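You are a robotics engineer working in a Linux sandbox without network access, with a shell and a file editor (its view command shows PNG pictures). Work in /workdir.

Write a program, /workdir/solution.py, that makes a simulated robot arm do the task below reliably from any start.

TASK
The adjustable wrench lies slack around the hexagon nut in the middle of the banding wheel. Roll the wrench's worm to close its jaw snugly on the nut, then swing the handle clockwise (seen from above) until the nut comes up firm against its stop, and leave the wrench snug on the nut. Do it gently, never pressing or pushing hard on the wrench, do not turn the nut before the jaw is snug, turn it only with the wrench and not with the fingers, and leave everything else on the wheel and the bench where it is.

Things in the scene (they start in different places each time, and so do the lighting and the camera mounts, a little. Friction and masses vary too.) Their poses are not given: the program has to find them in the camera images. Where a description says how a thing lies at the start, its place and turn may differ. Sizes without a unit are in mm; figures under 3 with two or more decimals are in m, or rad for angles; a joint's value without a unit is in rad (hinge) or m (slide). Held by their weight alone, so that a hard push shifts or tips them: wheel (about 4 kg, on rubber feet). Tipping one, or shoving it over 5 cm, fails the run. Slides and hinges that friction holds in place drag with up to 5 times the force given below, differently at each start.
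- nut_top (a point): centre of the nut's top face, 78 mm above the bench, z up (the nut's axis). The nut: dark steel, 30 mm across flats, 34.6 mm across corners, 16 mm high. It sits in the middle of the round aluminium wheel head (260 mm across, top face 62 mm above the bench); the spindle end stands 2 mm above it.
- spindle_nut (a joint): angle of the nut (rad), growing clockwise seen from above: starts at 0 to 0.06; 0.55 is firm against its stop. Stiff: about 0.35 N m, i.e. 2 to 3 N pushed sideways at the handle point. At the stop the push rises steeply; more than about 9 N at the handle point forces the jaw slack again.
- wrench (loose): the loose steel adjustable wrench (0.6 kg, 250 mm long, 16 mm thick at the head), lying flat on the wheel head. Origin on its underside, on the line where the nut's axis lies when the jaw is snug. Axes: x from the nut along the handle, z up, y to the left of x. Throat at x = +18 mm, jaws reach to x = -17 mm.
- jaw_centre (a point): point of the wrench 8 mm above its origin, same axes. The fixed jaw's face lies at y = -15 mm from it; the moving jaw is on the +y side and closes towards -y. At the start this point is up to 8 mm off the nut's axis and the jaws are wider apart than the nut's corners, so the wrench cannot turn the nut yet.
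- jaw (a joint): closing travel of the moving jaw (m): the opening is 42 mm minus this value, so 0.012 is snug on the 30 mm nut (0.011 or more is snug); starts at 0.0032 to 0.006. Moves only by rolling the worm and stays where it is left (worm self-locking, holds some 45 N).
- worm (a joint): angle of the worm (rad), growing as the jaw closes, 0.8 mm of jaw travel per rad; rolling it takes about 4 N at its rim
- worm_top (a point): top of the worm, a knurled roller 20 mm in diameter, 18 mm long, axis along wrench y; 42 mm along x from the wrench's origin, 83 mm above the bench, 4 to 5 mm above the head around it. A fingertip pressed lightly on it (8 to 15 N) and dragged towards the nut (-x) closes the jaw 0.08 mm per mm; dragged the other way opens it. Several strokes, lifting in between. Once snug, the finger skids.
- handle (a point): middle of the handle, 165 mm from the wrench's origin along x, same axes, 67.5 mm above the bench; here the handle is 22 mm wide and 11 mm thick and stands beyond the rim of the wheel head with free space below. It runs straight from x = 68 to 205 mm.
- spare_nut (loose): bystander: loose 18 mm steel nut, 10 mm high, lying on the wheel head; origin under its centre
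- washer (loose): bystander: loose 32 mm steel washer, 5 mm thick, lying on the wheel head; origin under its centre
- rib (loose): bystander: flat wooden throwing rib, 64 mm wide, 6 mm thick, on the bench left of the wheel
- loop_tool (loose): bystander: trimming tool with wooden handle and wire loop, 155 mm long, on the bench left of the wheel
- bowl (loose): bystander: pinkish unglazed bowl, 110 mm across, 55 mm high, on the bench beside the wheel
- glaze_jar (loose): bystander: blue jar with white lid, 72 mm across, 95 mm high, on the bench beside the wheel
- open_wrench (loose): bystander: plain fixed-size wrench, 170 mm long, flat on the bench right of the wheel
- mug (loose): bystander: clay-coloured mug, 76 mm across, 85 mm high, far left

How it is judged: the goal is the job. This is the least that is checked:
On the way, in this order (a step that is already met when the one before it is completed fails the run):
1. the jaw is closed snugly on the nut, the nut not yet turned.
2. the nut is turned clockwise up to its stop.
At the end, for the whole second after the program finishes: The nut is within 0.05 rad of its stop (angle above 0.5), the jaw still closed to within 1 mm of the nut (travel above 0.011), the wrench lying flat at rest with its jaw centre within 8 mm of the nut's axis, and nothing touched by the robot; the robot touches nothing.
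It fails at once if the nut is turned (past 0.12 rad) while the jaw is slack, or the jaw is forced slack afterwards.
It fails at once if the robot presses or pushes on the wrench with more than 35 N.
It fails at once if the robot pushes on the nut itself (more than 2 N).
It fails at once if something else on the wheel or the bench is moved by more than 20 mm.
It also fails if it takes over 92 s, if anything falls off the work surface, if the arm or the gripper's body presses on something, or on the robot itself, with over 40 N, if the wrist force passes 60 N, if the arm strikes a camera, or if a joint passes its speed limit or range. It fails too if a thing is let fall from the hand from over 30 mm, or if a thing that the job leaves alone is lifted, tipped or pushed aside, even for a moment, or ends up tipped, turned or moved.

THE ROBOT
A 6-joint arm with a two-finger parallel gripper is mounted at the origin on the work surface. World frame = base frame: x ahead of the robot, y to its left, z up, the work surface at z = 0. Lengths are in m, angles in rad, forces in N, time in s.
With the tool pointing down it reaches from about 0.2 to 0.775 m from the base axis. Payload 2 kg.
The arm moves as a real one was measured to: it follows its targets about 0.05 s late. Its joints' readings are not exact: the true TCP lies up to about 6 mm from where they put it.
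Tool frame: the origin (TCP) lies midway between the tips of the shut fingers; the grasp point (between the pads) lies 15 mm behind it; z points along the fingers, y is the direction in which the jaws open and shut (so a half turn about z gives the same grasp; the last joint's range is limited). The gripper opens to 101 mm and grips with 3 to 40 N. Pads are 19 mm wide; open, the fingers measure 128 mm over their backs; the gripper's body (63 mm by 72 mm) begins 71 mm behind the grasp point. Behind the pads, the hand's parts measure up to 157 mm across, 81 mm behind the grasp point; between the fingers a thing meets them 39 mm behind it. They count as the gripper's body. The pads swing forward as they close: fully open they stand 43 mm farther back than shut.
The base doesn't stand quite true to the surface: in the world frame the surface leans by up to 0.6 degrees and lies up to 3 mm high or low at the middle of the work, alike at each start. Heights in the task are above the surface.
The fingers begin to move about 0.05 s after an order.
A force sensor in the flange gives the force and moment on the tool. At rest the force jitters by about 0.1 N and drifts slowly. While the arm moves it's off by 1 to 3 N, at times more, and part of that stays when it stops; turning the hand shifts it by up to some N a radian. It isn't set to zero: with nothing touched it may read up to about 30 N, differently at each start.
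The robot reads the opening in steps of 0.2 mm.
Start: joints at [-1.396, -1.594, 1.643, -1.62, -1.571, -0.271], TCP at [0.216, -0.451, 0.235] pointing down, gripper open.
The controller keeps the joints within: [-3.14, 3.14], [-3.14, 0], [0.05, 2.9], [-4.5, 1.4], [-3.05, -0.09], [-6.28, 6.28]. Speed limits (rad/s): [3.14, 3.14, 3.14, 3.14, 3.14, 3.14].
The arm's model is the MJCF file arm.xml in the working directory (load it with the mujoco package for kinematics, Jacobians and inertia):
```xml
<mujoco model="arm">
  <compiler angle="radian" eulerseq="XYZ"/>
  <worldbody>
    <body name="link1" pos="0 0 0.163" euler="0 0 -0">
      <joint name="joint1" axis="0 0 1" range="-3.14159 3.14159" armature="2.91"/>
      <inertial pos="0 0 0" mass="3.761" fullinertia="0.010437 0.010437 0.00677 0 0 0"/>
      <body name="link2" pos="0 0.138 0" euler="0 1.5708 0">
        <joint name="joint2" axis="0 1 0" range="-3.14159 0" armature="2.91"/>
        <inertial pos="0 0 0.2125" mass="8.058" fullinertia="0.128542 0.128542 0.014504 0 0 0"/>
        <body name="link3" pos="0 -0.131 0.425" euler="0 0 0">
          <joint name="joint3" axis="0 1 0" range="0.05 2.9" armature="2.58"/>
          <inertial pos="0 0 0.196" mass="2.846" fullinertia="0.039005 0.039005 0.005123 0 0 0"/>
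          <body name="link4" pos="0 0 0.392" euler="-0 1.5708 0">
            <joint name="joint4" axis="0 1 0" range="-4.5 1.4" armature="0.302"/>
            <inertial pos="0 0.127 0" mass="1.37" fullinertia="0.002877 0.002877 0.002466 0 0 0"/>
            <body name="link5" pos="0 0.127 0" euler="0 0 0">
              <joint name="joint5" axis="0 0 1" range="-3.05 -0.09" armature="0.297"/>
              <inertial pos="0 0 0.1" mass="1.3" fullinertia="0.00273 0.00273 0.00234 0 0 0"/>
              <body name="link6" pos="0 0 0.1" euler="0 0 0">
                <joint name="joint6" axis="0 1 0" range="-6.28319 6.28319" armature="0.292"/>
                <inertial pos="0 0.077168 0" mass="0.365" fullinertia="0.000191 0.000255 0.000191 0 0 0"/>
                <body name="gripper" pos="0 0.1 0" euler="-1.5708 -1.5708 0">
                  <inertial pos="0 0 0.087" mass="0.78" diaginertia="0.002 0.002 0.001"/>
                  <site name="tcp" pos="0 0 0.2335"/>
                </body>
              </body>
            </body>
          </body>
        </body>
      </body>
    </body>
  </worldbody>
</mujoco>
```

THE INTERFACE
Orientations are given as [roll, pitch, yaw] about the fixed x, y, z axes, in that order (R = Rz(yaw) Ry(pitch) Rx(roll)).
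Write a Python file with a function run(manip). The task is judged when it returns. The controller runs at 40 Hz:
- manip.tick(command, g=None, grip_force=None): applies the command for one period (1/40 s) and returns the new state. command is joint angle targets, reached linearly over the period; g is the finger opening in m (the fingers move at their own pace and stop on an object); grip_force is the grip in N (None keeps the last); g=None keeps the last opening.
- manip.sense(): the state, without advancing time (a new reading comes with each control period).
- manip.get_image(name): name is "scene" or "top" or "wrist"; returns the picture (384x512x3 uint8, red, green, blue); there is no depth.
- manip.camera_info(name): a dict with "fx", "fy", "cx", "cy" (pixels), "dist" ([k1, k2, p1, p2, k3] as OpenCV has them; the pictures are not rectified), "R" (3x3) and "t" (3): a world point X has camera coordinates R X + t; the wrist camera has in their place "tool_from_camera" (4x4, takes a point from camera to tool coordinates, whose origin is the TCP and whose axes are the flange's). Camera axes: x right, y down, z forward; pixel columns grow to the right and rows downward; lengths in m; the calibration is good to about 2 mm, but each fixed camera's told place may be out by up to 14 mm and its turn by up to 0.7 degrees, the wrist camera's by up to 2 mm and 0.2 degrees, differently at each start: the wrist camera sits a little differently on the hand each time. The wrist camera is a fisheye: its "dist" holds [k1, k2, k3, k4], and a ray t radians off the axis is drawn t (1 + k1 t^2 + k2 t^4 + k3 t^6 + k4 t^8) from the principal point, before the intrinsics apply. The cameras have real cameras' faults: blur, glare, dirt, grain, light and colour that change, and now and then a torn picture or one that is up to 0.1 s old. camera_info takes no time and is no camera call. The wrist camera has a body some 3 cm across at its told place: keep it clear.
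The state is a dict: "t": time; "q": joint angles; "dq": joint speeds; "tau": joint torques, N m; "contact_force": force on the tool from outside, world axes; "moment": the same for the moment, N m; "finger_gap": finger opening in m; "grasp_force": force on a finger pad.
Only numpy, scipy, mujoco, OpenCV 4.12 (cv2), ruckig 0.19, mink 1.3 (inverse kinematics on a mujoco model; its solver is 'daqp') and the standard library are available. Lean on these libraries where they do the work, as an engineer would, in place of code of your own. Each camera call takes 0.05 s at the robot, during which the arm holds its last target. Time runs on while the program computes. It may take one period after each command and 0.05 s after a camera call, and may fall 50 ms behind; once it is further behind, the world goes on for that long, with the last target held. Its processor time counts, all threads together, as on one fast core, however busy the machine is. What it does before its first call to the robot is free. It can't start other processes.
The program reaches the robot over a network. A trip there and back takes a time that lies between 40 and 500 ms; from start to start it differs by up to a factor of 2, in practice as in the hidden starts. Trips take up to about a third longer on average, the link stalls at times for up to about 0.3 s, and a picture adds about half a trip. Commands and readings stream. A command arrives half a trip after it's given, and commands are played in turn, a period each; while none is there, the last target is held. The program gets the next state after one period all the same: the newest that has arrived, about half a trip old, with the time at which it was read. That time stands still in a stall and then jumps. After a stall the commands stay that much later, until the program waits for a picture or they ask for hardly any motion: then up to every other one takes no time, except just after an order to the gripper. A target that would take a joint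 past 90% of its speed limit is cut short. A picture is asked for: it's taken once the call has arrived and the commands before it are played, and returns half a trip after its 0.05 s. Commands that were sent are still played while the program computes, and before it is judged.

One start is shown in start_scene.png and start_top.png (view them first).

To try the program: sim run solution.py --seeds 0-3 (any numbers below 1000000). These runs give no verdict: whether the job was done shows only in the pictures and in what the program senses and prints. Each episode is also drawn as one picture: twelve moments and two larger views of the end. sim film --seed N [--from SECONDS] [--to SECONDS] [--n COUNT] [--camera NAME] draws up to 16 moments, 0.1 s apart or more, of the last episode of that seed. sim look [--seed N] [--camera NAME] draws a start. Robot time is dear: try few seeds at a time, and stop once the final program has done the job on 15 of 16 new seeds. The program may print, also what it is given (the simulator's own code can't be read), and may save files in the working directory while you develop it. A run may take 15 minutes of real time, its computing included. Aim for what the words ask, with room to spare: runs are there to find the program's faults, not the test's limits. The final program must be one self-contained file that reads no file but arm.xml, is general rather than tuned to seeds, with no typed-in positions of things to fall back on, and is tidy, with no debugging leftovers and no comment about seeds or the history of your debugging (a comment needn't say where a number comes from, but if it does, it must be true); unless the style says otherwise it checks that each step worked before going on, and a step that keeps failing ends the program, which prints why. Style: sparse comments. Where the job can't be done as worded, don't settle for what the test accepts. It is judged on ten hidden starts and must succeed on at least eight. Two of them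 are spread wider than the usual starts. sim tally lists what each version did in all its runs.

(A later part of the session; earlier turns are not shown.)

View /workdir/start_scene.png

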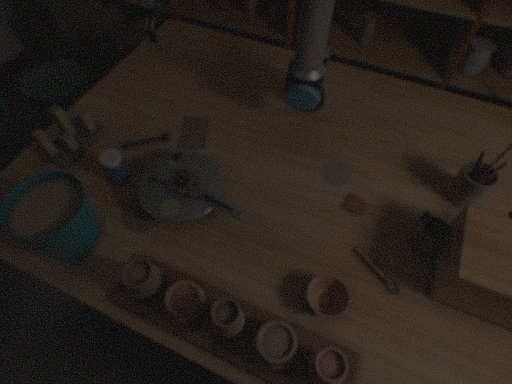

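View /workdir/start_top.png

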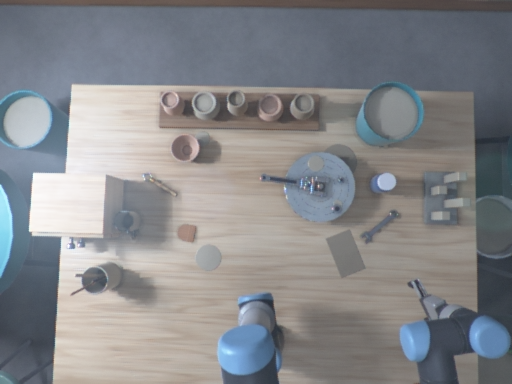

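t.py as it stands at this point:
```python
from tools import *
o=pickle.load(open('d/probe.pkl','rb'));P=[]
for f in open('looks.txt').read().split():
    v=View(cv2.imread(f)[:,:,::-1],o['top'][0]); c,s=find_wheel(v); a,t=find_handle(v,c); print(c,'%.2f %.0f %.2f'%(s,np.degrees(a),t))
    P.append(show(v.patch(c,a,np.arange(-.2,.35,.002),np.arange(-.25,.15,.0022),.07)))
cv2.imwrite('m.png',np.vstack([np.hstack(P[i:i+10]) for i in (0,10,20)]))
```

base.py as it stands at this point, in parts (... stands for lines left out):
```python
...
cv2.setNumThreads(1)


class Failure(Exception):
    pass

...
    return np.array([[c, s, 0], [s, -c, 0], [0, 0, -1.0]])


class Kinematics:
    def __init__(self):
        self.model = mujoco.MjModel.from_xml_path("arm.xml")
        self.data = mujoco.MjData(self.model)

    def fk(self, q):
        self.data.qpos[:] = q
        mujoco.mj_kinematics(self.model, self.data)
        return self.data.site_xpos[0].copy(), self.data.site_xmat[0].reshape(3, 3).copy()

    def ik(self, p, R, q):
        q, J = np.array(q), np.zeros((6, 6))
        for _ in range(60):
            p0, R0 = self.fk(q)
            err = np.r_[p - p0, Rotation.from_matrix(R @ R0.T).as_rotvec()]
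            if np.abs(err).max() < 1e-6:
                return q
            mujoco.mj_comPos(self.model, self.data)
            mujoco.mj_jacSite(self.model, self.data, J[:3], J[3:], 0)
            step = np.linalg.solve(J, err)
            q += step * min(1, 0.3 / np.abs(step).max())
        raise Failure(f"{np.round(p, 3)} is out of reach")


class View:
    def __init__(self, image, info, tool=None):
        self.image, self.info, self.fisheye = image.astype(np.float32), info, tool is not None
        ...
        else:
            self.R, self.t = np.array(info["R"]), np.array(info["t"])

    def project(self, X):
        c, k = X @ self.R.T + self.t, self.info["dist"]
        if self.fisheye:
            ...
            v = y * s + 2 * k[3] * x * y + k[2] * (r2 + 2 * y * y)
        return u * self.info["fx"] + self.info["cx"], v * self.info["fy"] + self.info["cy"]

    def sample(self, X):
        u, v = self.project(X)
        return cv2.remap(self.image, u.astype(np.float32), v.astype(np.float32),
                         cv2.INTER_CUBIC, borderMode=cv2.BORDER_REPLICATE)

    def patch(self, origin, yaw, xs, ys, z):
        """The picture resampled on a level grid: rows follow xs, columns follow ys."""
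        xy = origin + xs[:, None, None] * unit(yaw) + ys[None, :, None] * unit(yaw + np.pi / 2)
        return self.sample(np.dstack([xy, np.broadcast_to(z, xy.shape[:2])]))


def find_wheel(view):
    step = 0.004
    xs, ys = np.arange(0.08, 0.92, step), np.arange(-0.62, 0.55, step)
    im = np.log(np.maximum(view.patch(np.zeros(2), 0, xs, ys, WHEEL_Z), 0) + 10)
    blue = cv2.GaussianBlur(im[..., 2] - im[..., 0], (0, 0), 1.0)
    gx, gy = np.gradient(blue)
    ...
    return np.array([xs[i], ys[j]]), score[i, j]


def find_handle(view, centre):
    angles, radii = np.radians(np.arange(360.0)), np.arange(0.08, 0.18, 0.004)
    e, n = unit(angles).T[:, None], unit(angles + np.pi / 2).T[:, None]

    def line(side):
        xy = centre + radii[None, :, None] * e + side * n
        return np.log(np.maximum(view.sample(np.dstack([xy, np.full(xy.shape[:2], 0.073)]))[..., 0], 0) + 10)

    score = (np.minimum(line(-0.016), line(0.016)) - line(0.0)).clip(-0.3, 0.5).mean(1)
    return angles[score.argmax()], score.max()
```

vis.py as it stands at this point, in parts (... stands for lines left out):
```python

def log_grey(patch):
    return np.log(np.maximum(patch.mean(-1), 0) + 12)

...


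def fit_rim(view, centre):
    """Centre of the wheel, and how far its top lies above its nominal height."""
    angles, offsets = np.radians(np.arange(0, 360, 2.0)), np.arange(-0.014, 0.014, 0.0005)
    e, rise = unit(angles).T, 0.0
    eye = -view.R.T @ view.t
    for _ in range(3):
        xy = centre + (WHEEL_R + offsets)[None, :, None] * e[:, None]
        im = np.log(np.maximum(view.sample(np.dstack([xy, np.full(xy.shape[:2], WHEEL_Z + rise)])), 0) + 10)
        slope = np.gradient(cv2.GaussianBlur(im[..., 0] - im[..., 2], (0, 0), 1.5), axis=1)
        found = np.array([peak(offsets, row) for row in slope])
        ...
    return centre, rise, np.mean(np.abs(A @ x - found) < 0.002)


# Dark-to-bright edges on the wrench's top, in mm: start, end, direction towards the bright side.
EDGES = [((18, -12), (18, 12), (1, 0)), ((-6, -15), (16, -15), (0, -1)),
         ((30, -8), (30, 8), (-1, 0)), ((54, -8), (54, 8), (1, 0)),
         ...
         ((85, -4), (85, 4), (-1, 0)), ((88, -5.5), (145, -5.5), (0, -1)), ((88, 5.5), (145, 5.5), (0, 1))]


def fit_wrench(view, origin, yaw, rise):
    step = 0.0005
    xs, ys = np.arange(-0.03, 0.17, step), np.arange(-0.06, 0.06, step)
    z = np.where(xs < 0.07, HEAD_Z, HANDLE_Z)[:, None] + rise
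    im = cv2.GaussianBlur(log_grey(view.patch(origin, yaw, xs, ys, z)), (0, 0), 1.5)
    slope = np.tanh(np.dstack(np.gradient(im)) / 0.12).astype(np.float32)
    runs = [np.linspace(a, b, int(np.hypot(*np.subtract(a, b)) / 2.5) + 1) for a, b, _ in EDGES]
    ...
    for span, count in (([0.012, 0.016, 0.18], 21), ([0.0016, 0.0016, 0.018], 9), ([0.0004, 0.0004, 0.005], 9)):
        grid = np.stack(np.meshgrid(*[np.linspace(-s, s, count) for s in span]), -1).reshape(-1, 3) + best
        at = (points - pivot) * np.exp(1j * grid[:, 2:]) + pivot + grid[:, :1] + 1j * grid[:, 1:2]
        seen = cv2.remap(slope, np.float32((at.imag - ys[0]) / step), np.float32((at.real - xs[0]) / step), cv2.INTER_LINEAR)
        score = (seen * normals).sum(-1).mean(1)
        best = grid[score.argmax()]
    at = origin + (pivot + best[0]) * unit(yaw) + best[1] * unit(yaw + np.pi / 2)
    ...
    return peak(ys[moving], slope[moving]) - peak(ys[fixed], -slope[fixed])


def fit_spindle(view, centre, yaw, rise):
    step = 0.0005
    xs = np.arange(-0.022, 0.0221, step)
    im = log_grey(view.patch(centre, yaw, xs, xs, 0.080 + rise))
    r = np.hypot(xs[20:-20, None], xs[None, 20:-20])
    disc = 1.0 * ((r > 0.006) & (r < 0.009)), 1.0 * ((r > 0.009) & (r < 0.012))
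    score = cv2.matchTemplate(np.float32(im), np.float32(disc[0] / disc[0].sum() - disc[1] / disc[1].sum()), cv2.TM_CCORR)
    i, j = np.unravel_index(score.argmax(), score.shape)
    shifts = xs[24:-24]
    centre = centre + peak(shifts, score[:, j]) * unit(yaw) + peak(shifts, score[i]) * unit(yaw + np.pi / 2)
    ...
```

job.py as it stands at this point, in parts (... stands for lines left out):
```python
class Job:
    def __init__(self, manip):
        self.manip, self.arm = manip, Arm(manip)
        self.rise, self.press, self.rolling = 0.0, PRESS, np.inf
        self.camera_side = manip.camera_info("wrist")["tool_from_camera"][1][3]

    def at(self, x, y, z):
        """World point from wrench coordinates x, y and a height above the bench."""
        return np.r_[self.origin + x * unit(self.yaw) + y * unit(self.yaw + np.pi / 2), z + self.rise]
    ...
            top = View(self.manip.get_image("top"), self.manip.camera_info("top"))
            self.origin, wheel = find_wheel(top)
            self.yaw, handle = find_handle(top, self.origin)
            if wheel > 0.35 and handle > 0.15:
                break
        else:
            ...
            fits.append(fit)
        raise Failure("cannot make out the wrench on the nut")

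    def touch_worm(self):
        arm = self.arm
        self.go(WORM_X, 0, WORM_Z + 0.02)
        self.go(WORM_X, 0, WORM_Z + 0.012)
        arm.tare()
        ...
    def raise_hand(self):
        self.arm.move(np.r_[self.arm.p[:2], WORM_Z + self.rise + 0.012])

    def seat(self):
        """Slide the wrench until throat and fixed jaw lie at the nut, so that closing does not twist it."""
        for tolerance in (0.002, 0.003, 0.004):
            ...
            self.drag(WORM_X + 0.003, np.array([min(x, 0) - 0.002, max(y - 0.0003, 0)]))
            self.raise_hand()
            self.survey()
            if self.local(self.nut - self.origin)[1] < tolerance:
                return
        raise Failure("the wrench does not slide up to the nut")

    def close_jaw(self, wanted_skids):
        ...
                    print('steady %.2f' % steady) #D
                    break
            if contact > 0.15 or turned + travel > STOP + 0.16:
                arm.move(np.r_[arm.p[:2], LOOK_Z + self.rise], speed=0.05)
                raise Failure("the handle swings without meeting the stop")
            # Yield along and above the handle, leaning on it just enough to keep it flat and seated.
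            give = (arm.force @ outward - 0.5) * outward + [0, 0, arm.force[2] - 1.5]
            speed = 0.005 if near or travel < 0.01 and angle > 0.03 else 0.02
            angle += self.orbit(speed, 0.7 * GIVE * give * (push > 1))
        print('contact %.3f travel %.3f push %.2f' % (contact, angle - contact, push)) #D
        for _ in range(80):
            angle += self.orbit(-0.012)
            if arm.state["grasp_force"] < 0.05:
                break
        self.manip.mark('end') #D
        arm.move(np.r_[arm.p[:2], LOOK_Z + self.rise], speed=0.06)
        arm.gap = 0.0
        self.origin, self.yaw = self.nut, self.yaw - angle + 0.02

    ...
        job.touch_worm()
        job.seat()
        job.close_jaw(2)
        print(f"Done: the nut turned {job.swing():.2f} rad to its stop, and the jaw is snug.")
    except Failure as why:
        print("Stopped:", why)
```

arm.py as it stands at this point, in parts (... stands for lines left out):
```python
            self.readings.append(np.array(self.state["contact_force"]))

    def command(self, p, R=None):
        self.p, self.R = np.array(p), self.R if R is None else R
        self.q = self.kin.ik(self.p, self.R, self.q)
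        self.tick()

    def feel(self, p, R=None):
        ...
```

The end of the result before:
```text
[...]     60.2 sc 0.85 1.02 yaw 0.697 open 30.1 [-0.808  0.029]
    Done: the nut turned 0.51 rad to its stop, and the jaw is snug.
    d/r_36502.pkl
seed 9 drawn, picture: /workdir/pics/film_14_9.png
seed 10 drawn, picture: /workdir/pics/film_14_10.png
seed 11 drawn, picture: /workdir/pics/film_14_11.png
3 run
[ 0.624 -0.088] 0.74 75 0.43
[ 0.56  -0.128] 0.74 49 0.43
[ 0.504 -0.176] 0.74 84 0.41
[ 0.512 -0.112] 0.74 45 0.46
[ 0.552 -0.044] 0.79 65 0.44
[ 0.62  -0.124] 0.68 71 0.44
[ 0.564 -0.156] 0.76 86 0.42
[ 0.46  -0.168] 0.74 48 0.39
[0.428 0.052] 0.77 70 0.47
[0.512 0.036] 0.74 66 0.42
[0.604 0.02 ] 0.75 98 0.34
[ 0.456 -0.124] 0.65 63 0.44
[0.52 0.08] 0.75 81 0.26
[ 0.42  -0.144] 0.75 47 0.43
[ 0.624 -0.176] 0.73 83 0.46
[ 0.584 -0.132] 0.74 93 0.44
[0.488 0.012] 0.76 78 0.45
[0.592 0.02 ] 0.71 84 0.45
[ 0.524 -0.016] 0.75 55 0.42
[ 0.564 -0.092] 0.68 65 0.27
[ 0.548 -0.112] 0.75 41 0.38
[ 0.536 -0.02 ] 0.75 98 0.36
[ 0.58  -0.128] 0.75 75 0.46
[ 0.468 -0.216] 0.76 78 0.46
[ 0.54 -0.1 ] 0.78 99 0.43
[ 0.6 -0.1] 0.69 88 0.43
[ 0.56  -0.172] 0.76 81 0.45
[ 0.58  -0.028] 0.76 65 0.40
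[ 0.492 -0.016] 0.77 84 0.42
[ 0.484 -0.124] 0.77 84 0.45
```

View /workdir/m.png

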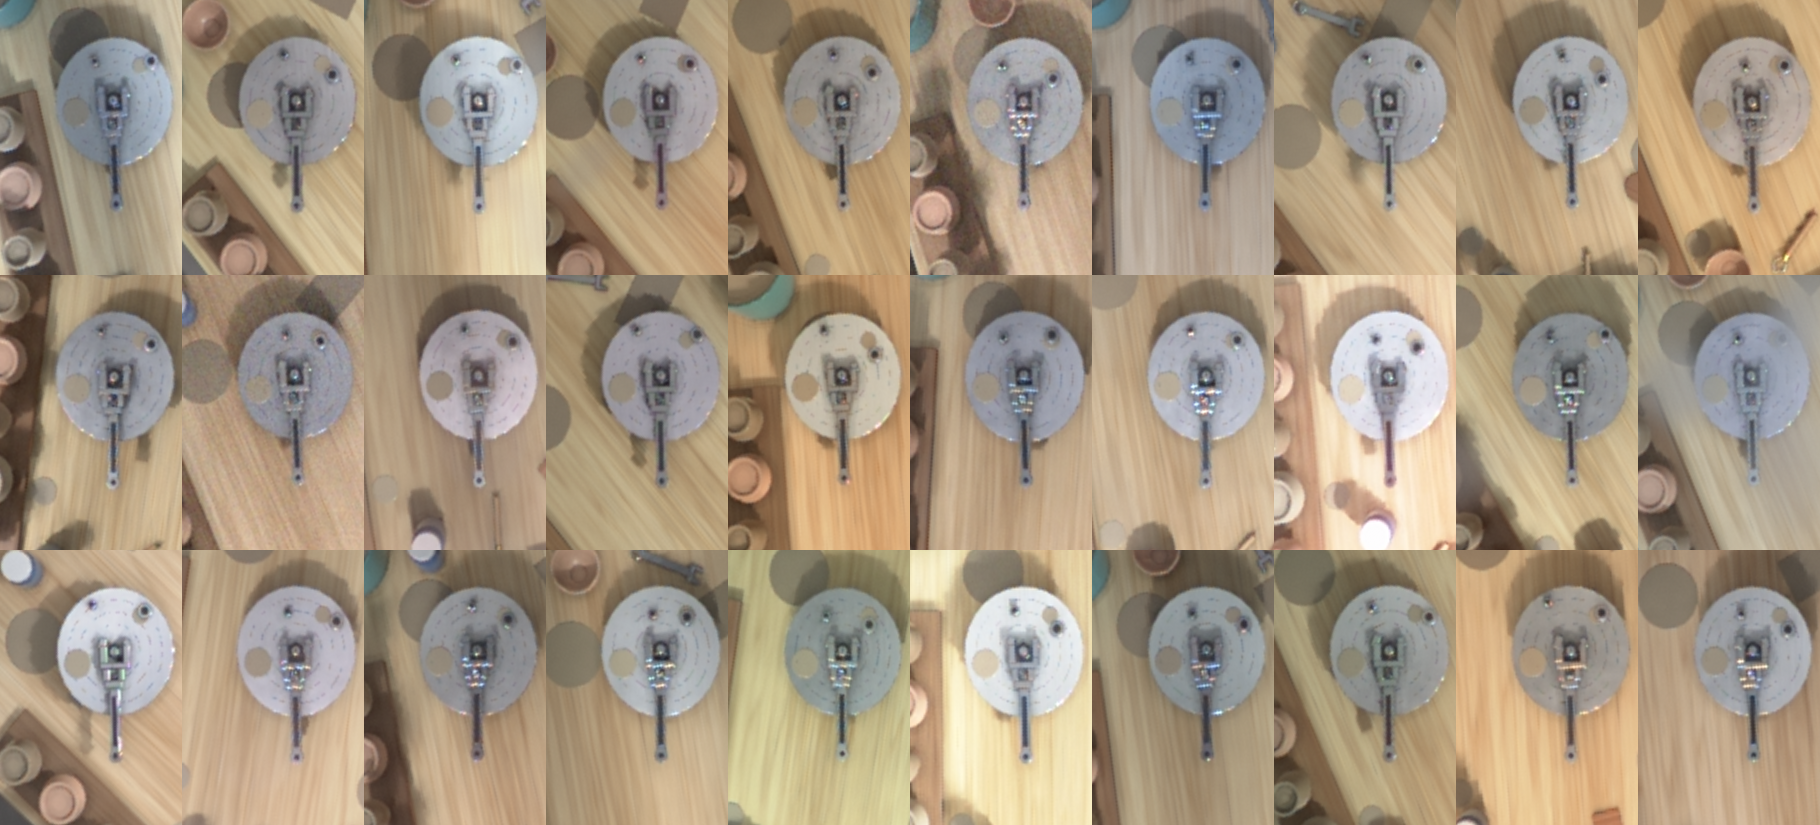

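```bash
cd /workdir; python - <<'E'
import re
b=open('base.py').read(); v=open('vis.py').read(); a=open('arm.py').read(); j=open('job.py').read()
head='''"""Close an adjustable wrench on the banding wheel's nut by rolling its worm, then turn the nut to its stop."""
from collections import deque

import cv2
import mink
import mujoco
import numpy as np
from ruckig import InputParameter, Ruckig, Trajectory
from scipy.ndimage import gaussian_filter1d
from scipy.optimize import least_squares
from scipy.spatial.transform import Rotation

DT = 1 / 40

# Z: heights of top faces above the bench. X: distances along the wrench from its origin.
WHEEL_R, WHEEL_Z = 0.130, 0.062
HEAD_Z, HANDLE_Z, WORM_Z, SPINDLE_Z = 0.078, 0.073, 0.083, 0.080
WORM_X, PUSH_X = 0.042, 0.170
LOOK_X, LOOK_Z = 0.135, 0.105
NUT_WIDTH, STOP_ANGLE, LEAST_TURN = 0.030, 0.55, 0.43

STROKE, DRAG_SPEED, LIFT = 0.015, 0.014, 0.003
PRESS, DRAG_LIMIT, PUSH_LIMIT = 11.5, 23.0, 9.3
STIFFNESS = 12e3  # N/m, fingertips on the worm
GIVE = 0.18e-3  # m/s per N of force error

# Dark-to-bright edges on the wrench's top, in mm: start, end, direction towards the bright side.
EDGES = [
    ((18, -12), (18, 12), (1, 0)), ((-6, -15), (16, -15), (0, -1)),  # throat, fixed jaw
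    ((30, -8), (30, 8), (-1, 0)), ((54, -8), (54, 8), (1, 0)),  # worm window
    ((32, -10), (52, -10), (0, -1)), ((32, 10), (52, 10), (0, 1)),
    ((85, -4), (85, 4), (-1, 0)),  # handle stripe
    ((88, -5.5), (145, -5.5), (0, -1)), ((88, 5.5), (145, 5.5), (0, 1)),
]

cv2.setNumThreads(1)


'''
b=b[b.index("class Failure"):]
i,k=b.index("class Kinematics"),b.index("class View")
b=b[:i]+'''class Kinematics:
    def __init__(self):
        model = mujoco.MjModel.from_xml_path("arm.xml")
        self.config = mink.Configuration(model)
        self.task = mink.FrameTask("tcp", "site", position_cost=1.0, orientation_cost=0.3)
        self.limits = [mink.ConfigurationLimit(model)]

    def fk(self, q):
        self.config.update(np.array(q))
        pose = self.config.get_transform_frame_to_world("tcp", "site")
        return pose.translation().copy(), pose.rotation().as_matrix()

    def ik(self, p, R, q):
        self.config.update(q)
        self.task.set_target(mink.SE3.from_rotation_and_translation(mink.SO3.from_matrix(R), p))
        for _ in range(20):
            if np.abs(self.task.compute_error(self.config)).max() < 2e-6:
                return self.config.q
            velocity = mink.solve_ik(self.config, [self.task], DT, "daqp", damping=1e-8, limits=self.limits)
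            self.config.integrate_inplace(velocity, DT)
        raise Failure(f"{np.round(p, 3)} is out of reach")


'''+b[k:]
i,k=b.index("    def project"),b.index("    def patch")
b=b[:i]+'''    def sample(self, X):
        """Colours seen at a 2-D array of world points."""
        info = self.info
        K = np.array([[info["fx"], 0, info["cx"]], [0, info["fy"], info["cy"]], [0, 0, 1.0]])
        points = X.reshape(-1, 1, 3) @ self.R.T + self.t
        points[..., 2] = np.maximum(points[..., 2], 1e-3)
        project = cv2.fisheye.projectPoints if self.fisheye else cv2.projectPoints
        pixels = project(points, np.zeros(3), np.zeros(3), K, np.array(info["dist"], float))[0]
        return cv2.remap(self.image, np.float32(pixels.reshape(*X.shape[:2], 2)), None,
                         cv2.INTER_CUBIC, borderMode=cv2.BORDER_REPLICATE)

    def on_plane(self, xy, z):
        return self.sample(np.dstack([xy, np.broadcast_to(z, xy.shape[:2])]))

'''+b[k:]
b=b.replace("        return self.sample(np.dstack([xy, np.broadcast_to(z, xy.shape[:2])]))\n\n\ndef find_wheel(view):\n",'''        return self.on_plane(xy, z)


def log_level(values):
    return np.log(np.maximum(values, 0) + 10)


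def find_wheel(view):
    """Best place within reach for a wheel-sized disc that is bluer than the bench, and its score."""
''')
b=b.replace("np.log(np.maximum(view.patch(np.zeros(2), 0, xs, ys, WHEEL_Z), 0) + 10)","log_level(view.patch(np.zeros(2), 0, xs, ys, WHEEL_Z))")
b=b.replace('''        xy = centre + radii[None, :, None] * e + side * n
        return np.log(np.maximum(view.sample(np.dstack([xy, np.full(xy.shape[:2], 0.073)]))[..., 0], 0) + 10)
''','''        return log_level(view.on_plane(centre + radii[None, :, None] * e + side * n, HANDLE_Z)[..., 0])
''').replace("def find_handle(view, centre):\n",'def find_handle(view, centre):\n    """Heading of the dark line that runs out from the wheel\'s centre, and its score."""\n')
i,k=v.index("def log_grey"),v.index("def peak"); v=v[:i]+v[k:]
i,k=v.index("# Dark-to-bright"),v.index("def fit_wrench"); v=v[:i]+v[k:]
v=v.replace("np.log(np.maximum(view.sample(np.dstack([xy, np.full(xy.shape[:2], WHEEL_Z + rise)])), 0) + 10)","log_level(view.on_plane(xy, WHEEL_Z + rise))")
v=v.replace("log_grey(view.patch(origin, yaw, xs, ys, z))","log_level(view.patch(origin, yaw, xs, ys, z).mean(-1))").replace("log_grey(view.patch(centre, yaw, xs, xs, 0.080 + rise))","log_level(view.patch(centre, yaw, xs, xs, SPINDLE_Z + rise).mean(-1))")
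v=v.replace('"""Centre of the wheel, and how far its top lies above its nominal height."""','"""Centre of the wheel, its top\'s rise above the nominal height, and the share of the rim that fits."""')
v=v.replace("def fit_wrench(view, origin, yaw, rise):\n",'def fit_wrench(view, origin, yaw, rise):\n    """Pose near the given one that lays EDGES best on the picture, and its score."""\n')
v=v.replace("def fit_spindle(view, centre, yaw, rise):\n",'def fit_spindle(view, centre, yaw, rise):\n    """Centre of the bright spindle end in the dark nut, and its contrast."""\n')
v=v.replace('''        seen = cv2.remap(slope, np.float32((at.imag - ys[0]) / step), np.float32((at.real - xs[0]) / step), cv2.INTER_LINEAR)
''','''        rows, columns = (at.real - xs[0]) / step, (at.imag - ys[0]) / step
        seen = cv2.remap(slope, np.float32(columns), np.float32(rows), cv2.INTER_LINEAR)
''')
v=v.replace('''    disc = 1.0 * ((r > 0.006) & (r < 0.009)), 1.0 * ((r > 0.009) & (r < 0.012))
    score = cv2.matchTemplate(np.float32(im), np.float32(disc[0] / disc[0].sum() - disc[1] / disc[1].sum()), cv2.TM_CCORR)
''','''    inner, outer = (r > 0.006) & (r < 0.009), (r > 0.009) & (r < 0.012)
    score = cv2.matchTemplate(im, np.float32(inner / inner.sum() - outer / outer.sum()), cv2.TM_CCORR)
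''').replace("xs[20:-20, None], xs[None, 20:-20]","xs[20:-20, None], xs[None, 20:-20]")
j=''.join(l for l in j.splitlines(True) if not l.rstrip().endswith('#D'))
j=re.sub(r'\bNUT\b','NUT_WIDTH',j); j=re.sub(r'\bSTOP\b','STOP_ANGLE',j).replace("handle > 0.15","handle > 0.1")
j=j.replace('''        self.rise, self.press, self.rolling = 0.0, PRESS, np.inf
''','''        self.origin = self.yaw = self.opening = self.nut = self.depth = self.slant = None
        self.rise, self.press, self.rolling = 0.0, PRESS, np.inf
''')
j=j.replace('''    def touch_worm(self):
''','''    def touch_worm(self):
        """Find the worm's true height by touch."""
''')
j=j.replace('''            if skids >= wanted_skids and self.opening < NUT_WIDTH + 0.002 or max(before, self.opening) < NUT_WIDTH + 0.0006:
                return
''','''            felt_shut = skids >= wanted_skids and self.opening < NUT_WIDTH + 0.002
            if felt_shut or max(before, self.opening) < NUT_WIDTH + 0.0006:
                self.report(f"jaw snug at {1e3 * self.opening:.1f} mm, drag {drag:.1f} N, heading {self.yaw:.3f}")
                return
''')
j=j.replace('''    def at(self''','''    def report(self, text):
        print(f"{self.arm.state['t']:5.1f} s: {text}")

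    def at(self''')
j=j.replace('''            if self.local(self.nut - self.origin)[1] < tolerance:
''','''            if self.local(self.nut - self.origin)[1] < tolerance:
                self.report(f"wrench seated, {1e3 * self.opening:.1f} mm open, heading {self.yaw:.3f}")
''')
j=j.replace('''                arm.move(np.r_[arm.p[:2], LOOK_Z + self.rise], speed=0.05)
''','')
j=j.replace('''        for _ in range(80):
            angle +=''','''        self.report(f"pushed {angle - contact:.3f} rad at {np.median(pushes):.1f} N, ending at {push:.1f} N")
        for _ in range(80):
            angle +=''')
j=j.replace('''        arm.move(np.r_[arm.p[:2], LOOK_Z + self.rise], speed=0.06)
''','''        self.withdraw()
''')
j=j.replace('''    def seat(self''','''    def withdraw(self):
        self.arm.move(np.r_[self.arm.p[:2], max(self.arm.p[2], LOOK_Z + self.rise)], speed=0.06)

    def seat(self''')
j=j.replace('''        print(f"Done: the nut turned {job.swing():.2f} rad to its stop, and the jaw is snug.")
    except Failure as why:
        print("Stopped:", why)
''','''        turned = job.swing()
        job.report(f"done, the nut turned {turned:.3f} rad to its stop")
    except Failure as why:
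        job.report(f"stopped: {why}")
        job.withdraw()
''')
j=j.replace("speed = 0.005 if near or travel < 0.01 and angle > 0.03 else 0.02","meeting = angle > 0.03 and travel < 0.01\n            speed = 0.005 if near or meeting else 0.02")
a=a.replace('''        self.p, self.R = np.array(p), self.R if R is None else R
        self.q = self.kin.ik(self.p, self.R, self.q)
''','''        R = self.R if R is None else R
        self.p, self.R, self.q = p, R, self.kin.ik(p, R, self.q)
''')
s=head+b+'\n'+v+'\n'+a+j
s=re.sub(r'\n{4,}','\n\n\n',s)
open('solution.py','w').write(s)
E
cat > t.py <<'E'
from solution import *
import pickle,glob,time
np.set_printoptions(precision=4,suppress=True)
for fn in ['d/r_48992.pkl','d/r_65299.pkl']:
    o=pickle.load(open(fn,'rb')); t=time.time(); top=View(*o['top']); c,s=find_wheel(top); print(c,s,find_handle(top,c),time.time()-t)
    for d,og,a,r in o['views'][:3]:
        v=View.__new__(View); v.__dict__.update(d,image=np.float32(d['image'])); t=time.time()
        w=fit_wrench(v,og+.003,a+.08,r); print(w[0]-og,round(w[1]-a,4),w[2],fit_opening(v,og,a,r),fit_spindle(v,og,a,r),round(time.time()-t,3))
    t=time.time();c,s=find_wheel(v);print(fit_rim(v,c),s,time.time()-t)
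class M:
    def __init__(s): s.q=np.array([-1.396,-1.594,1.643,-1.62,-1.571,-0.271]);s.t=0;s.v=0;s.Q=[]
    def sense(s): return dict(t=s.t,q=s.q,dq=s.q*0,contact_force=np.zeros(3))
    def tick(s,q,**k): s.v=max(s.v,abs(q-s.q).max()*40);s.q=q;s.t+=DT;s.Q.append(q);return s.sense()
for x in (.36,.68):
  for y in (-.28,.2):
    for a in (25,130):
        m=M();A=Arm(m);a=np.radians(a);c=np.array([x,y]);t=time.time()
        try:
            for r,b,z in ((.135,a,.22),(.135,a,.105),(.04,a,.08),(.17,a,.055),(.17,a-.65,.055)): A.move(np.r_[c+r*unit(b),z],down(b+np.pi))
            print(x,y,round(a,1),'v %.2f'%m.v,np.min(m.Q,0).round(1),np.max(m.Q,0).round(1),'%.1f ms'%((time.time()-t)/len(m.Q)*1e3))
        except Failure as e: print(x,y,a,e)
E
python t.py; awk 'length>120' solution.py; cat solution.py
```

```text
[ 0.588 -0.104] 0.64716685 (np.float64(1.0995574287564276), np.float32(0.38300028)) 0.042130231857299805
[ 0.0001 -0.0001] 0.001 0.65447003209945 0.038634191695600784 (array([ 0.5858, -0.1   ]), np.float32(1.017562)) 0.074
[-0. -0.] 0.0015 0.6829509416429123 0.039080756627023254 (array([ 0.5857, -0.1003]), np.float32(1.1850011)) 0.059
[-0.0001 -0.    ] 0.0003 0.6919099185431358 0.03505084265768531 (array([ 0.5857, -0.1002]), np.float32(1.025543)) 0.056
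(array([ 0.5874, -0.1   ]), np.float64(-0.0010855999998233144), np.float64(0.9333333333333333)) 0.6878867 0.03219795227050781
[ 0.58  -0.144] 0.57117796 (np.float64(1.4660765716752369), np.float32(0.40628138)) 0.030232667922973633
[-0.0001  0.    ] -0.001 0.6200067637727993 0.037825484313070805 (array([ 0.5626, -0.1495]), np.float32(0.61592674)) 0.054
[-0.      0.0002] 0.0015 0.6689773234584839 0.035150476664304764 (array([ 0.5626, -0.1493]), np.float32(0.6509868)) 0.058
[-0.0001  0.0001] 0.0003 0.5991692006735518 0.033806910034269125 (array([ 0.5625, -0.1491]), np.float32(0.6513939)) 0.058
(array([ 0.5624, -0.1512]), np.float64(-0.0052592352619673524), np.float64(0.8388888888888889)) 0.75490683 0.03197622299194336
0.36 -0.28 0.4 v 1.76 [-1.4 -1.6  1.6 -2.1 -1.6 -0.3] [-0.6 -1.2  2.  -1.6 -1.6  2.6] 0.2 ms
0.36 -0.28 2.3 v 1.86 [-1.4 -2.1  1.6 -2.1 -1.6 -0.3] [-0.7 -1.6  2.5 -1.5 -1.6  0.8] 0.1 ms
0.36 0.2 0.4 v 1.49 [-1.4 -1.9  1.6 -2.1 -1.6 -0.3] [ 0.3 -1.3  2.1 -1.6 -1.6  3.4] 0.2 ms
0.36 0.2 2.3 v 1.30 [-1.4 -2.3  1.6 -2.1 -1.6 -0.3] [ 0.6 -1.4  2.2 -1.4 -1.6  2.1] 0.1 ms
0.68 -0.28 0.4363323129985824 [ 0.797 -0.225  0.22 ] is out of reach
0.68 -0.28 2.3 v 1.44 [-1.4 -1.6  1.3 -2.  -1.6 -0.3] [-0.4 -1.   1.7 -1.6 -1.6  1.2] 0.1 ms
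0.68 0.2 0.4363323129985824 [0.793 0.246 0.22 ] is out of reach
0.68 0.2 2.3 v 1.21 [-1.4 -1.9  1.1 -2.  -1.6 -0.3] [ 0.3 -0.9  1.9 -1.6 -1.6  1.9] 0.2 ms
"""Close an adjustable wrench on the banding wheel's nut by rolling its worm, then turn the nut to its stop."""
from collections import deque

import cv2
import mink
import mujoco
import numpy as np
from ruckig import InputParameter, Ruckig, Trajectory
from scipy.ndimage import gaussian_filter1d
from scipy.optimize import least_squares
from scipy.spatial.transform import Rotation

DT = 1 / 40

# Z: heights of top faces above the bench. X: distances along the wrench from its origin.
WHEEL_R, WHEEL_Z = 0.130, 0.062
HEAD_Z, HANDLE_Z, WORM_Z, SPINDLE_Z = 0.078, 0.073, 0.083, 0.080
WORM_X, PUSH_X = 0.042, 0.170
LOOK_X, LOOK_Z = 0.135, 0.105
NUT_WIDTH, STOP_ANGLE, LEAST_TURN = 0.030, 0.55, 0.43

STROKE, DRAG_SPEED, LIFT = 0.015, 0.014, 0.003
PRESS, DRAG_LIMIT, PUSH_LIMIT = 11.5, 23.0, 9.3
STIFFNESS = 12e3  # N/m, fingertips on the worm
GIVE = 0.18e-3  # m/s per N of force error

# Dark-to-bright edges on the wrench's top, in mm: start, end, direction towards the bright side.
EDGES = [
    ((18, -12), (18, 12), (1, 0)), ((-6, -15), (16, -15), (0, -1)),  # throat, fixed jaw
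    ((30, -8), (30, 8), (-1, 0)), ((54, -8), (54, 8), (1, 0)),  # worm window
    ((32, -10), (52, -10), (0, -1)), ((32, 10), (52, 10), (0, 1)),
    ((85, -4), (85, 4), (-1, 0)),  # handle stripe
    ((88, -5.5), (145, -5.5), (0, -1)), ((88, 5.5), (145, 5.5), (0, 1)),
]

cv2.setNumThreads(1)


class Failure(Exception):
    pass


def unit(a):
    return np.array([np.cos(a), np.sin(a)])


def down(yaw):
    """Tool pointing down with its x axis along the given heading."""
    c, s = np.cos(yaw), np.sin(yaw)
    return np.array([[c, s, 0], [s, -c, 0], [0, 0, -1.0]])


class Kinematics:
    def __init__(self):
        model = mujoco.MjModel.from_xml_path("arm.xml")
        self.config = mink.Configuration(model)
        self.task = mink.FrameTask("tcp", "site", position_cost=1.0, orientation_cost=0.3)
        self.limits = [mink.ConfigurationLimit(model)]

    def fk(self, q):
        self.config.update(np.array(q))
        pose = self.config.get_transform_frame_to_world("tcp", "site")
        return pose.translation().copy(), pose.rotation().as_matrix()

    def ik(self, p, R, q):
        self.config.update(q)
        self.task.set_target(mink.SE3.from_rotation_and_translation(mink.SO3.from_matrix(R), p))
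        for _ in range(20):
            if np.abs(self.task.compute_error(self.config)).max() < 2e-6:
                return self.config.q
            velocity = mink.solve_ik(self.config, [self.task], DT, "daqp", damping=1e-8, limits=self.limits)
            self.config.integrate_inplace(velocity, DT)
        raise Failure(f"{np.round(p, 3)} is out of reach")


class View:
    def __init__(self, image, info, tool=None):
        self.image, self.info, self.fisheye = image.astype(np.float32), info, tool is not None
        if self.fisheye:
            T = np.array(info["tool_from_camera"])
            self.R = (tool[1] @ T[:3, :3]).T
            self.t = -self.R @ (tool[0] + tool[1] @ T[:3, 3])
        else:
            self.R, self.t = np.array(info["R"]), np.array(info["t"])

    def sample(self, X):
        """Colours seen at a 2-D array of world points."""
        info = self.info
        K = np.array([[info["fx"], 0, info["cx"]], [0, info["fy"], info["cy"]], [0, 0, 1.0]])
        points = X.reshape(-1, 1, 3) @ self.R.T + self.t
        points[..., 2] = np.maximum(points[..., 2], 1e-3)
        project = cv2.fisheye.projectPoints if self.fisheye else cv2.projectPoints
        pixels = project(points, np.zeros(3), np.zeros(3), K, np.array(info["dist"], float))[0]
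        return cv2.remap(self.image, np.float32(pixels.reshape(*X.shape[:2], 2)), None,
                         cv2.INTER_CUBIC, borderMode=cv2.BORDER_REPLICATE)

    def on_plane(self, xy, z):
        return self.sample(np.dstack([xy, np.broadcast_to(z, xy.shape[:2])]))

    def patch(self, origin, yaw, xs, ys, z):
        """The picture resampled on a level grid: rows follow xs, columns follow ys."""
        xy = origin + xs[:, None, None] * unit(yaw) + ys[None, :, None] * unit(yaw + np.pi / 2)
        return self.on_plane(xy, z)


def log_level(values):
    return np.log(np.maximum(values, 0) + 10)


def find_wheel(view):
    """Best place within reach for a wheel-sized disc that is bluer than the bench, and its score."""
    step = 0.004
    xs, ys = np.arange(0.08, 0.92, step), np.arange(-0.62, 0.55, step)
    im = log_level(view.patch(np.zeros(2), 0, xs, ys, WHEEL_Z))
    blue = cv2.GaussianBlur(im[..., 2] - im[..., 0], (0, 0), 1.0)
    gx, gy = np.gradient(blue)
    norm = np.hypot(gx, gy)
    norm += 3 * np.median(norm)
    a = np.arange(-36, 37) * step
    r = np.hypot(a[:, None], a[None]) + 1e-9
    ring = np.exp(-0.5 * ((r - WHEEL_R) / step) ** 2)
    ring /= ring.sum()
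    score = -(cv2.filter2D(gx / norm, -1, ring * a[:, None] / r, borderType=cv2.BORDER_CONSTANT)
              + cv2.filter2D(gy / norm, -1, ring * a[None] / r, borderType=cv2.BORDER_CONSTANT))
    i, j = np.unravel_index(score.argmax(), score.shape)
    return np.array([xs[i], ys[j]]), score[i, j]


def find_handle(view, centre):
    """Heading of the dark line that runs out from the wheel's centre, and its score."""
    angles, radii = np.radians(np.arange(360.0)), np.arange(0.08, 0.18, 0.004)
    e, n = unit(angles).T[:, None], unit(angles + np.pi / 2).T[:, None]

    def line(side):
        return log_level(view.on_plane(centre + radii[None, :, None] * e + side * n, HANDLE_Z)[..., 0])

    score = (np.minimum(line(-0.016), line(0.016)) - line(0.0)).clip(-0.3, 0.5).mean(1)
    return angles[score.argmax()], score.max()


def peak(xs, values):
    """Place of the largest value, refined by a parabola."""
    i = int(np.clip(values.argmax(), 1, len(xs) - 2))
    a, b, c = values[i - 1:i + 2]
    return xs[i] + (xs[1] - xs[0]) * np.clip(0.5 * (a - c) / min(a - 2 * b + c, -1e-9), -1, 1)


def fit_rim(view, centre):
    """Centre of the wheel, its top's rise above the nominal height, and the share of the rim that fits."""
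    angles, offsets = np.radians(np.arange(0, 360, 2.0)), np.arange(-0.014, 0.014, 0.0005)
    e, rise = unit(angles).T, 0.0
    eye = -view.R.T @ view.t
    for _ in range(3):
        xy = centre + (WHEEL_R + offsets)[None, :, None] * e[:, None]
        im = log_level(view.on_plane(xy, WHEEL_Z + rise))
        slope = np.gradient(cv2.GaussianBlur(im[..., 0] - im[..., 2], (0, 0), 1.5), axis=1)
        found = np.array([peak(offsets, row) for row in slope])
        A = np.c_[e, np.ones(len(e))]
        x = least_squares(lambda x: A @ x - found, np.zeros(3), loss="cauchy", f_scale=0.001).x
        scale = WHEEL_R / (WHEEL_R + x[2])
        centre = eye[:2] + (centre + x[:2] - eye[:2]) * scale
        rise += (eye[2] - WHEEL_Z - rise) * (1 - scale)
    return centre, rise, np.mean(np.abs(A @ x - found) < 0.002)


def fit_wrench(view, origin, yaw, rise):
    """Pose near the given one that lays EDGES best on the picture, and its score."""
    step = 0.0005
    xs, ys = np.arange(-0.03, 0.17, step), np.arange(-0.06, 0.06, step)
    z = np.where(xs < 0.07, HEAD_Z, HANDLE_Z)[:, None] + rise
    im = cv2.GaussianBlur(log_level(view.patch(origin, yaw, xs, ys, z).mean(-1)), (0, 0), 1.5)
    slope = np.tanh(np.dstack(np.gradient(im)) / 0.12).astype(np.float32)
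    runs = [np.linspace(a, b, int(np.hypot(*np.subtract(a, b)) / 2.5) + 1) for a, b, _ in EDGES]
    normals = np.concatenate([np.tile(edge[2], (len(run), 1)) for edge, run in zip(EDGES, runs)])
    points = np.concatenate(runs) @ [1e-3, 1e-3j]
    pivot, best = 0.06, np.zeros(3)
    for span, count in (([0.012, 0.016, 0.18], 21), ([0.0016, 0.0016, 0.018], 9), ([0.0004, 0.0004, 0.005], 9)):
        grid = np.stack(np.meshgrid(*[np.linspace(-s, s, count) for s in span]), -1).reshape(-1, 3) + best
        at = (points - pivot) * np.exp(1j * grid[:, 2:]) + pivot + grid[:, :1] + 1j * grid[:, 1:2]
        rows, columns = (at.real - xs[0]) / step, (at.imag - ys[0]) / step
        seen = cv2.remap(slope, np.float32(columns), np.float32(rows), cv2.INTER_LINEAR)
        score = (seen * normals).sum(-1).mean(1)
        best = grid[score.argmax()]
    at = origin + (pivot + best[0]) * unit(yaw) + best[1] * unit(yaw + np.pi / 2)
    return at - pivot * unit(yaw + best[2]), yaw + best[2], score.max()


def fit_opening(view, origin, yaw, rise):
    """Width of the dark gap between the jaws, just in front of the throat."""
    ys = np.arange(-0.025, 0.033, 0.00025)
    row = np.median(view.patch(origin, yaw, np.arange(0.008, 0.0161, 0.001), ys, HEAD_Z + rise).mean(-1), axis=0)
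    steel = np.median(view.patch(origin, yaw, np.arange(0.021, 0.027, 0.001), ys, HEAD_Z + rise).mean(-1))
    slope = np.gradient(gaussian_filter1d(np.minimum(row, steel), 3))
    fixed, moving = np.abs(ys + 0.015) < 0.003, (ys > 0.012) & (ys < 0.026)
    return peak(ys[moving], slope[moving]) - peak(ys[fixed], -slope[fixed])


def fit_spindle(view, centre, yaw, rise):
    """Centre of the bright spindle end in the dark nut, and its contrast."""
    step = 0.0005
    xs = np.arange(-0.022, 0.0221, step)
    im = log_level(view.patch(centre, yaw, xs, xs, SPINDLE_Z + rise).mean(-1))
    r = np.hypot(xs[20:-20, None], xs[None, 20:-20])
    inner, outer = (r > 0.006) & (r < 0.009), (r > 0.009) & (r < 0.012)
    score = cv2.matchTemplate(im, np.float32(inner / inner.sum() - outer / outer.sum()), cv2.TM_CCORR)
    i, j = np.unravel_index(score.argmax(), score.shape)
    shifts = xs[24:-24]
    centre = centre + peak(shifts, score[:, j]) * unit(yaw) + peak(shifts, score[i]) * unit(yaw + np.pi / 2)
    return centre, score.max()


class Arm:
    def __init__(self, manip):
        self.manip, self.kin = manip, Kinematics()
        self.state = manip.sense()
        self.q = np.array(self.state["q"])
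        self.p, self.R = self.kin.fk(self.q)
        self.gap, self.zero, self.stale = 0.0, np.zeros(3), 0
        self.readings = deque([np.array(self.state["contact_force"])], maxlen=4)

    @property
    def force(self):
        return np.mean(self.readings, axis=0) - self.zero

    def tick(self):
        before = self.state["t"]
        self.state = self.manip.tick(self.q, g=self.gap, grip_force=40)
        self.stale = 0 if self.state["t"] > before else self.stale + 1
        if not self.stale:
            self.readings.append(np.array(self.state["contact_force"]))

    def command(self, p, R=None):
        R = self.R if R is None else R
        self.p, self.R, self.q = p, R, self.kin.ik(p, R, self.q)
        self.tick()

    def feel(self, p, R=None):
        """A step under force feedback: stands still while the link is stalled."""
        self.command(p, R)
        while self.stale > 1:
            self.tick()

    def hold(self, seconds):
        for _ in range(round(seconds / DT)):
            self.feel(self.p)

    def move(self, p, R=None, speed=0.3, accel=1.0):
        p0, R0 = self.p, self.R
        turn = Rotation.from_matrix((R0 if R is None else R) @ R0.T).as_rotvec()
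        length = max(np.linalg.norm(p - p0), 0.25 * np.linalg.norm(turn), 1e-6)
        limits, path = InputParameter(1), Trajectory(1)
        limits.current_position, limits.target_position = [0.0], [length]
        limits.max_velocity, limits.max_acceleration, limits.max_jerk = [speed], [accel], [10 * accel]
        Ruckig(1).calculate(limits, path)
        for i in range(int(path.duration / DT) + 1):
            s = path.at_time(min((i + 1) * DT, path.duration))[0][0] / length
            self.command(p0 + s * (p - p0), Rotation.from_rotvec(s * turn).as_matrix() @ R0)

    def settle(self):
        """Wait until the readings show the arm at rest on its target."""
        calm = 0
        for _ in range(60):
            self.feel(self.p)
            resting = np.abs(self.state["q"] - self.q).max() < 0.005 and np.abs(self.state["dq"]).max() < 0.01
            calm = calm + (not self.stale) if resting else 0
            if calm == 3:
                break

    def tare(self):
        self.settle()
        self.hold(0.05)
        self.zero = np.mean(self.readings, axis=0)

    def lower(self, z, speed, limit):
        """Go down to height z; True if something pushed back on the way."""
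        while self.p[2] > z + 1e-9:
            if self.force[2] > limit:
                return True
            self.feel(np.r_[self.p[:2], max(z, self.p[2] - speed * DT)])
        return False

    def look(self):
        image = self.manip.get_image("wrist")
        self.settle()
        return View(image, self.manip.camera_info("wrist"), self.kin.fk(self.state["q"]))


class Job:
    def __init__(self, manip):
        self.manip, self.arm = manip, Arm(manip)
        self.origin = self.yaw = self.opening = self.nut = self.depth = self.slant = None
        self.rise, self.press, self.rolling = 0.0, PRESS, np.inf
        self.camera_side = manip.camera_info("wrist")["tool_from_camera"][1][3]

    def report(self, text):
        print(f"{self.arm.state['t']:5.1f} s: {text}")

    def at(self, x, y, z):
        """World point from wrench coordinates x, y and a height above the bench."""
        return np.r_[self.origin + x * unit(self.yaw) + y * unit(self.yaw + np.pi / 2), z + self.rise]

    def go(self, x, y, z):
        self.arm.move(self.at(x, y, z), down(self.yaw + np.pi))

    def local(self, v):
        return np.array([v[:2] @ unit(self.yaw), v[:2] @ unit(self.yaw + np.pi / 2)])

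    def locate(self):
        for _ in range(5):
            top = View(self.manip.get_image("top"), self.manip.camera_info("top"))
            self.origin, wheel = find_wheel(top)
            self.yaw, handle = find_handle(top, self.origin)
            if wheel > 0.35 and handle > 0.1:
                break
        else:
            raise Failure("cannot find the wheel and the wrench in the top view")
        self.go(LOOK_X, -self.camera_side, 0.22)
        self.go(LOOK_X, -self.camera_side, LOOK_Z)
        self.arm.hold(0.25)
        for _ in range(5):
            view = self.arm.look()
            centre, wheel = find_wheel(view)
            self.nut, self.rise, agreeing = fit_rim(view, centre)
            if agreeing > 0.4 and abs(self.rise) < 0.015:
                self.origin = self.nut
                return
        raise Failure("cannot find the wheel's rim in the wrist view")

    def survey(self):
        """Look down on the wrench until two pictures agree on its pose, its opening and the nut's place."""
        self.go(LOOK_X, -self.camera_side, LOOK_Z)
        self.arm.hold(0.25)
        fits = []
        for _ in range(10):
            view = self.arm.look()
            origin, yaw, wrench = fit_wrench(view, self.origin, self.yaw, self.rise)
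            nut, spindle = fit_spindle(view, self.nut, yaw, self.rise)
            if wrench < 0.4 or spindle < 0.15 or np.linalg.norm(origin - nut) > 0.013:
                continue
            fit = np.r_[origin, nut, yaw, fit_opening(view, origin, yaw, self.rise)]
            for other in fits:
                if np.all(np.abs(fit - other) < [0.001, 0.001, 0.001, 0.001, 0.015, 0.002]):
                    mean = (fit + other) / 2
                    self.origin, self.nut, self.yaw, self.opening = mean[:2], mean[2:4], mean[4], mean[5]
                    return
            fits.append(fit)
        raise Failure("cannot make out the wrench on the nut")

    def touch_worm(self):
        """Find the worm's true height by touch."""
        arm = self.arm
        self.go(WORM_X, 0, WORM_Z + 0.02)
        self.go(WORM_X, 0, WORM_Z + 0.012)
        arm.tare()
        if not arm.lower(WORM_Z + self.rise - 0.006, 0.003, 2):
            raise Failure("did not find the worm by touch")
        arm.hold(0.3)
        touch = arm.p[2] + arm.force[2] / STIFFNESS
        self.rise = touch - WORM_Z
        self.depth = self.press / STIFFNESS
        # The arm gives unevenly: a straight push down also shoves sideways unless it slants with that force.
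        self.slant = np.r_[np.clip(arm.force[:2] / max(arm.force[2], 2), -0.5, 0.5), -1]
        arm.move(arm.p + [0, 0, LIFT])

    def drag(self, start, travel):
        """Press on the worm at x = start, drag the fingertips by travel (wrench axes) and lift.

        Returns the drag felt towards the end."""
        arm = self.arm
        landing = self.at(start, 0, WORM_Z - self.depth)
        arm.move(landing - (LIFT + self.depth) * self.slant)
        arm.tare()
        arm.move(landing, speed=0.015)
        arm.settle()
        self.depth += np.clip(0.5 * (self.press + 0.5 - arm.force[2]) / STIFFNESS, -0.0005, 0.00015)
        length = np.linalg.norm(travel)
        along = np.r_[self.at(*travel, 0)[:2] - self.origin, 0] / length
        across = np.cross([0, 0, 1], along)
        drags = []
        for _ in range(int(length / (DRAG_SPEED * DT)) + 1):
            force = arm.force
            drags.append(-force @ along)
            if np.linalg.norm(force) > DRAG_LIMIT:
                break
            give = (force @ across) * across + [0, 0, force[2] - self.press]
            arm.feel(arm.p + (DRAG_SPEED * along + GIVE * give) * DT)
        arm.move(np.r_[arm.p[:2], WORM_Z + self.rise + LIFT], speed=0.03)
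        return np.median(drags[-10:])

    def raise_hand(self):
        self.arm.move(np.r_[self.arm.p[:2], WORM_Z + self.rise + 0.012])

    def withdraw(self):
        self.arm.move(np.r_[self.arm.p[:2], max(self.arm.p[2], LOOK_Z + self.rise)], speed=0.06)

    def seat(self):
        """Slide the wrench until throat and fixed jaw lie at the nut, so that closing does not twist it."""
        for tolerance in (0.002, 0.003, 0.004):
            x, y = self.local(self.nut - self.origin)
            self.go(WORM_X + 0.003, 0, WORM_Z + 0.012)
            self.drag(WORM_X + 0.003, np.array([min(x, 0) - 0.002, max(y - 0.0003, 0)]))
            self.raise_hand()
            self.survey()
            if self.local(self.nut - self.origin)[1] < tolerance:
                self.report(f"wrench seated, {1e3 * self.opening:.1f} mm open, heading {self.yaw:.3f}")
                return
        raise Failure("the wrench does not slide up to the nut")

    def close_jaw(self, wanted_skids):
        """Stroke the worm until the fingers skid on it and the jaw is seen to be shut."""
        skids = 0
        for _ in range(6):
            # The wrench may still slide towards the nut: start the stroke short by that much.
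            stroke = STROKE - np.clip(self.local(self.origin - self.nut)[0], 0, 0.007)
            start = WORM_X - STROKE / 2 + stroke
            self.go(start, 0, WORM_Z + 0.012)
            for _ in range(3):
                drag = self.drag(start, np.array([-stroke, 0]))
                self.rolling = min(self.rolling, drag)
                skids = skids + 1 if drag > max(self.rolling + 2.5, 0.7 * self.press) else 0
                if skids >= wanted_skids:
                    break
            self.raise_hand()
            before = self.opening
            self.survey()
            felt_shut = skids >= wanted_skids and self.opening < NUT_WIDTH + 0.002
            if felt_shut or max(before, self.opening) < NUT_WIDTH + 0.0006:
                self.report(f"jaw snug at {1e3 * self.opening:.1f} mm, drag {drag:.1f} N, heading {self.yaw:.3f}")
                return
            if before - self.opening < 0.001:
                self.press = min(self.press + 1.5, 14)
        raise Failure("the jaw does not close on the nut")

    def orbit(self, speed, give=np.zeros(3)):
        """One step of the hand about the nut's axis, clockwise for a positive speed."""
        turn, axis = Rotation.from_euler("z", -speed * DT / PUSH_X).as_matrix(), np.r_[self.nut, 0]
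        self.arm.feel(axis + turn @ (self.arm.p + give * DT - axis), turn @ self.arm.R)
        return speed * DT / PUSH_X

    def push_handle(self, turned):
        """Push the handle round with one pad until the push rises above its steady level, then let go."""
        arm = self.arm
        arm.gap = 0.036
        self.go(PUSH_X, 0, LOOK_Z)
        self.go(PUSH_X, 0, HANDLE_Z + 0.006)
        arm.tare()
        if arm.lower(WHEEL_Z - 0.006 + self.rise, 0.015, 4):
            raise Failure("the fingers do not pass the handle")
        arm.tare()
        angle, contact, angles, pushes = 0.0, 0.0, [], []
        while True:
            # The pad's own reading is far steadier than the wrist's; it is the mean of both pads.
            angles.append(angle)
            pushes.append(2 * arm.state["grasp_force"])
            push, outward = min(pushes[-3:]), -arm.R[:, 0]
            if max(pushes) < 0.5:
                contact = angle
            if push > PUSH_LIMIT or np.linalg.norm(arm.force) > 16:
                break
            travel = angle - contact
            near = turned + travel > LEAST_TURN
            if near and travel > 0.17:
                steady = np.median(pushes[np.searchsorted(angles, angle - 0.09):np.searchsorted(angles, angle - 0.03)])
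                if push > steady + 1.0:
                    break
            if contact > 0.15 or turned + travel > STOP_ANGLE + 0.16:
                raise Failure("the handle swings without meeting the stop")
            # Yield along and above the handle, leaning on it just enough to keep it flat and seated.
            give = (arm.force @ outward - 0.5) * outward + [0, 0, arm.force[2] - 1.5]
            meeting = angle > 0.03 and travel < 0.01
            speed = 0.005 if near or meeting else 0.02
            angle += self.orbit(speed, 0.7 * GIVE * give * (push > 1))
        self.report(f"pushed {angle - contact:.3f} rad at {np.median(pushes):.1f} N, ending at {push:.1f} N")
        for _ in range(80):
            angle += self.orbit(-0.012)
            if arm.state["grasp_force"] < 0.05:
                break
        self.withdraw()
        arm.gap = 0.0
        self.origin, self.yaw = self.nut, self.yaw - angle + 0.02

    def swing(self):
        start = self.yaw
        for _ in range(2):
            self.push_handle(start - self.yaw)
            self.survey()
            self.close_jaw(1)
            if start - self.yaw > LEAST_TURN:
                return start - self.yaw
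        raise Failure(f"the nut sticks after {start - self.yaw:.2f} rad")


def run(manip):
    job = Job(manip)
    try:
        job.locate()
        job.survey()
        job.touch_worm()
        job.seat()
        job.close_jaw(2)
        turned = job.swing()
        job.report(f"done, the nut turned {turned:.3f} rad to its stop")
    except Failure as why:
        job.report(f"stopped: {why}")
        job.withdraw()
```

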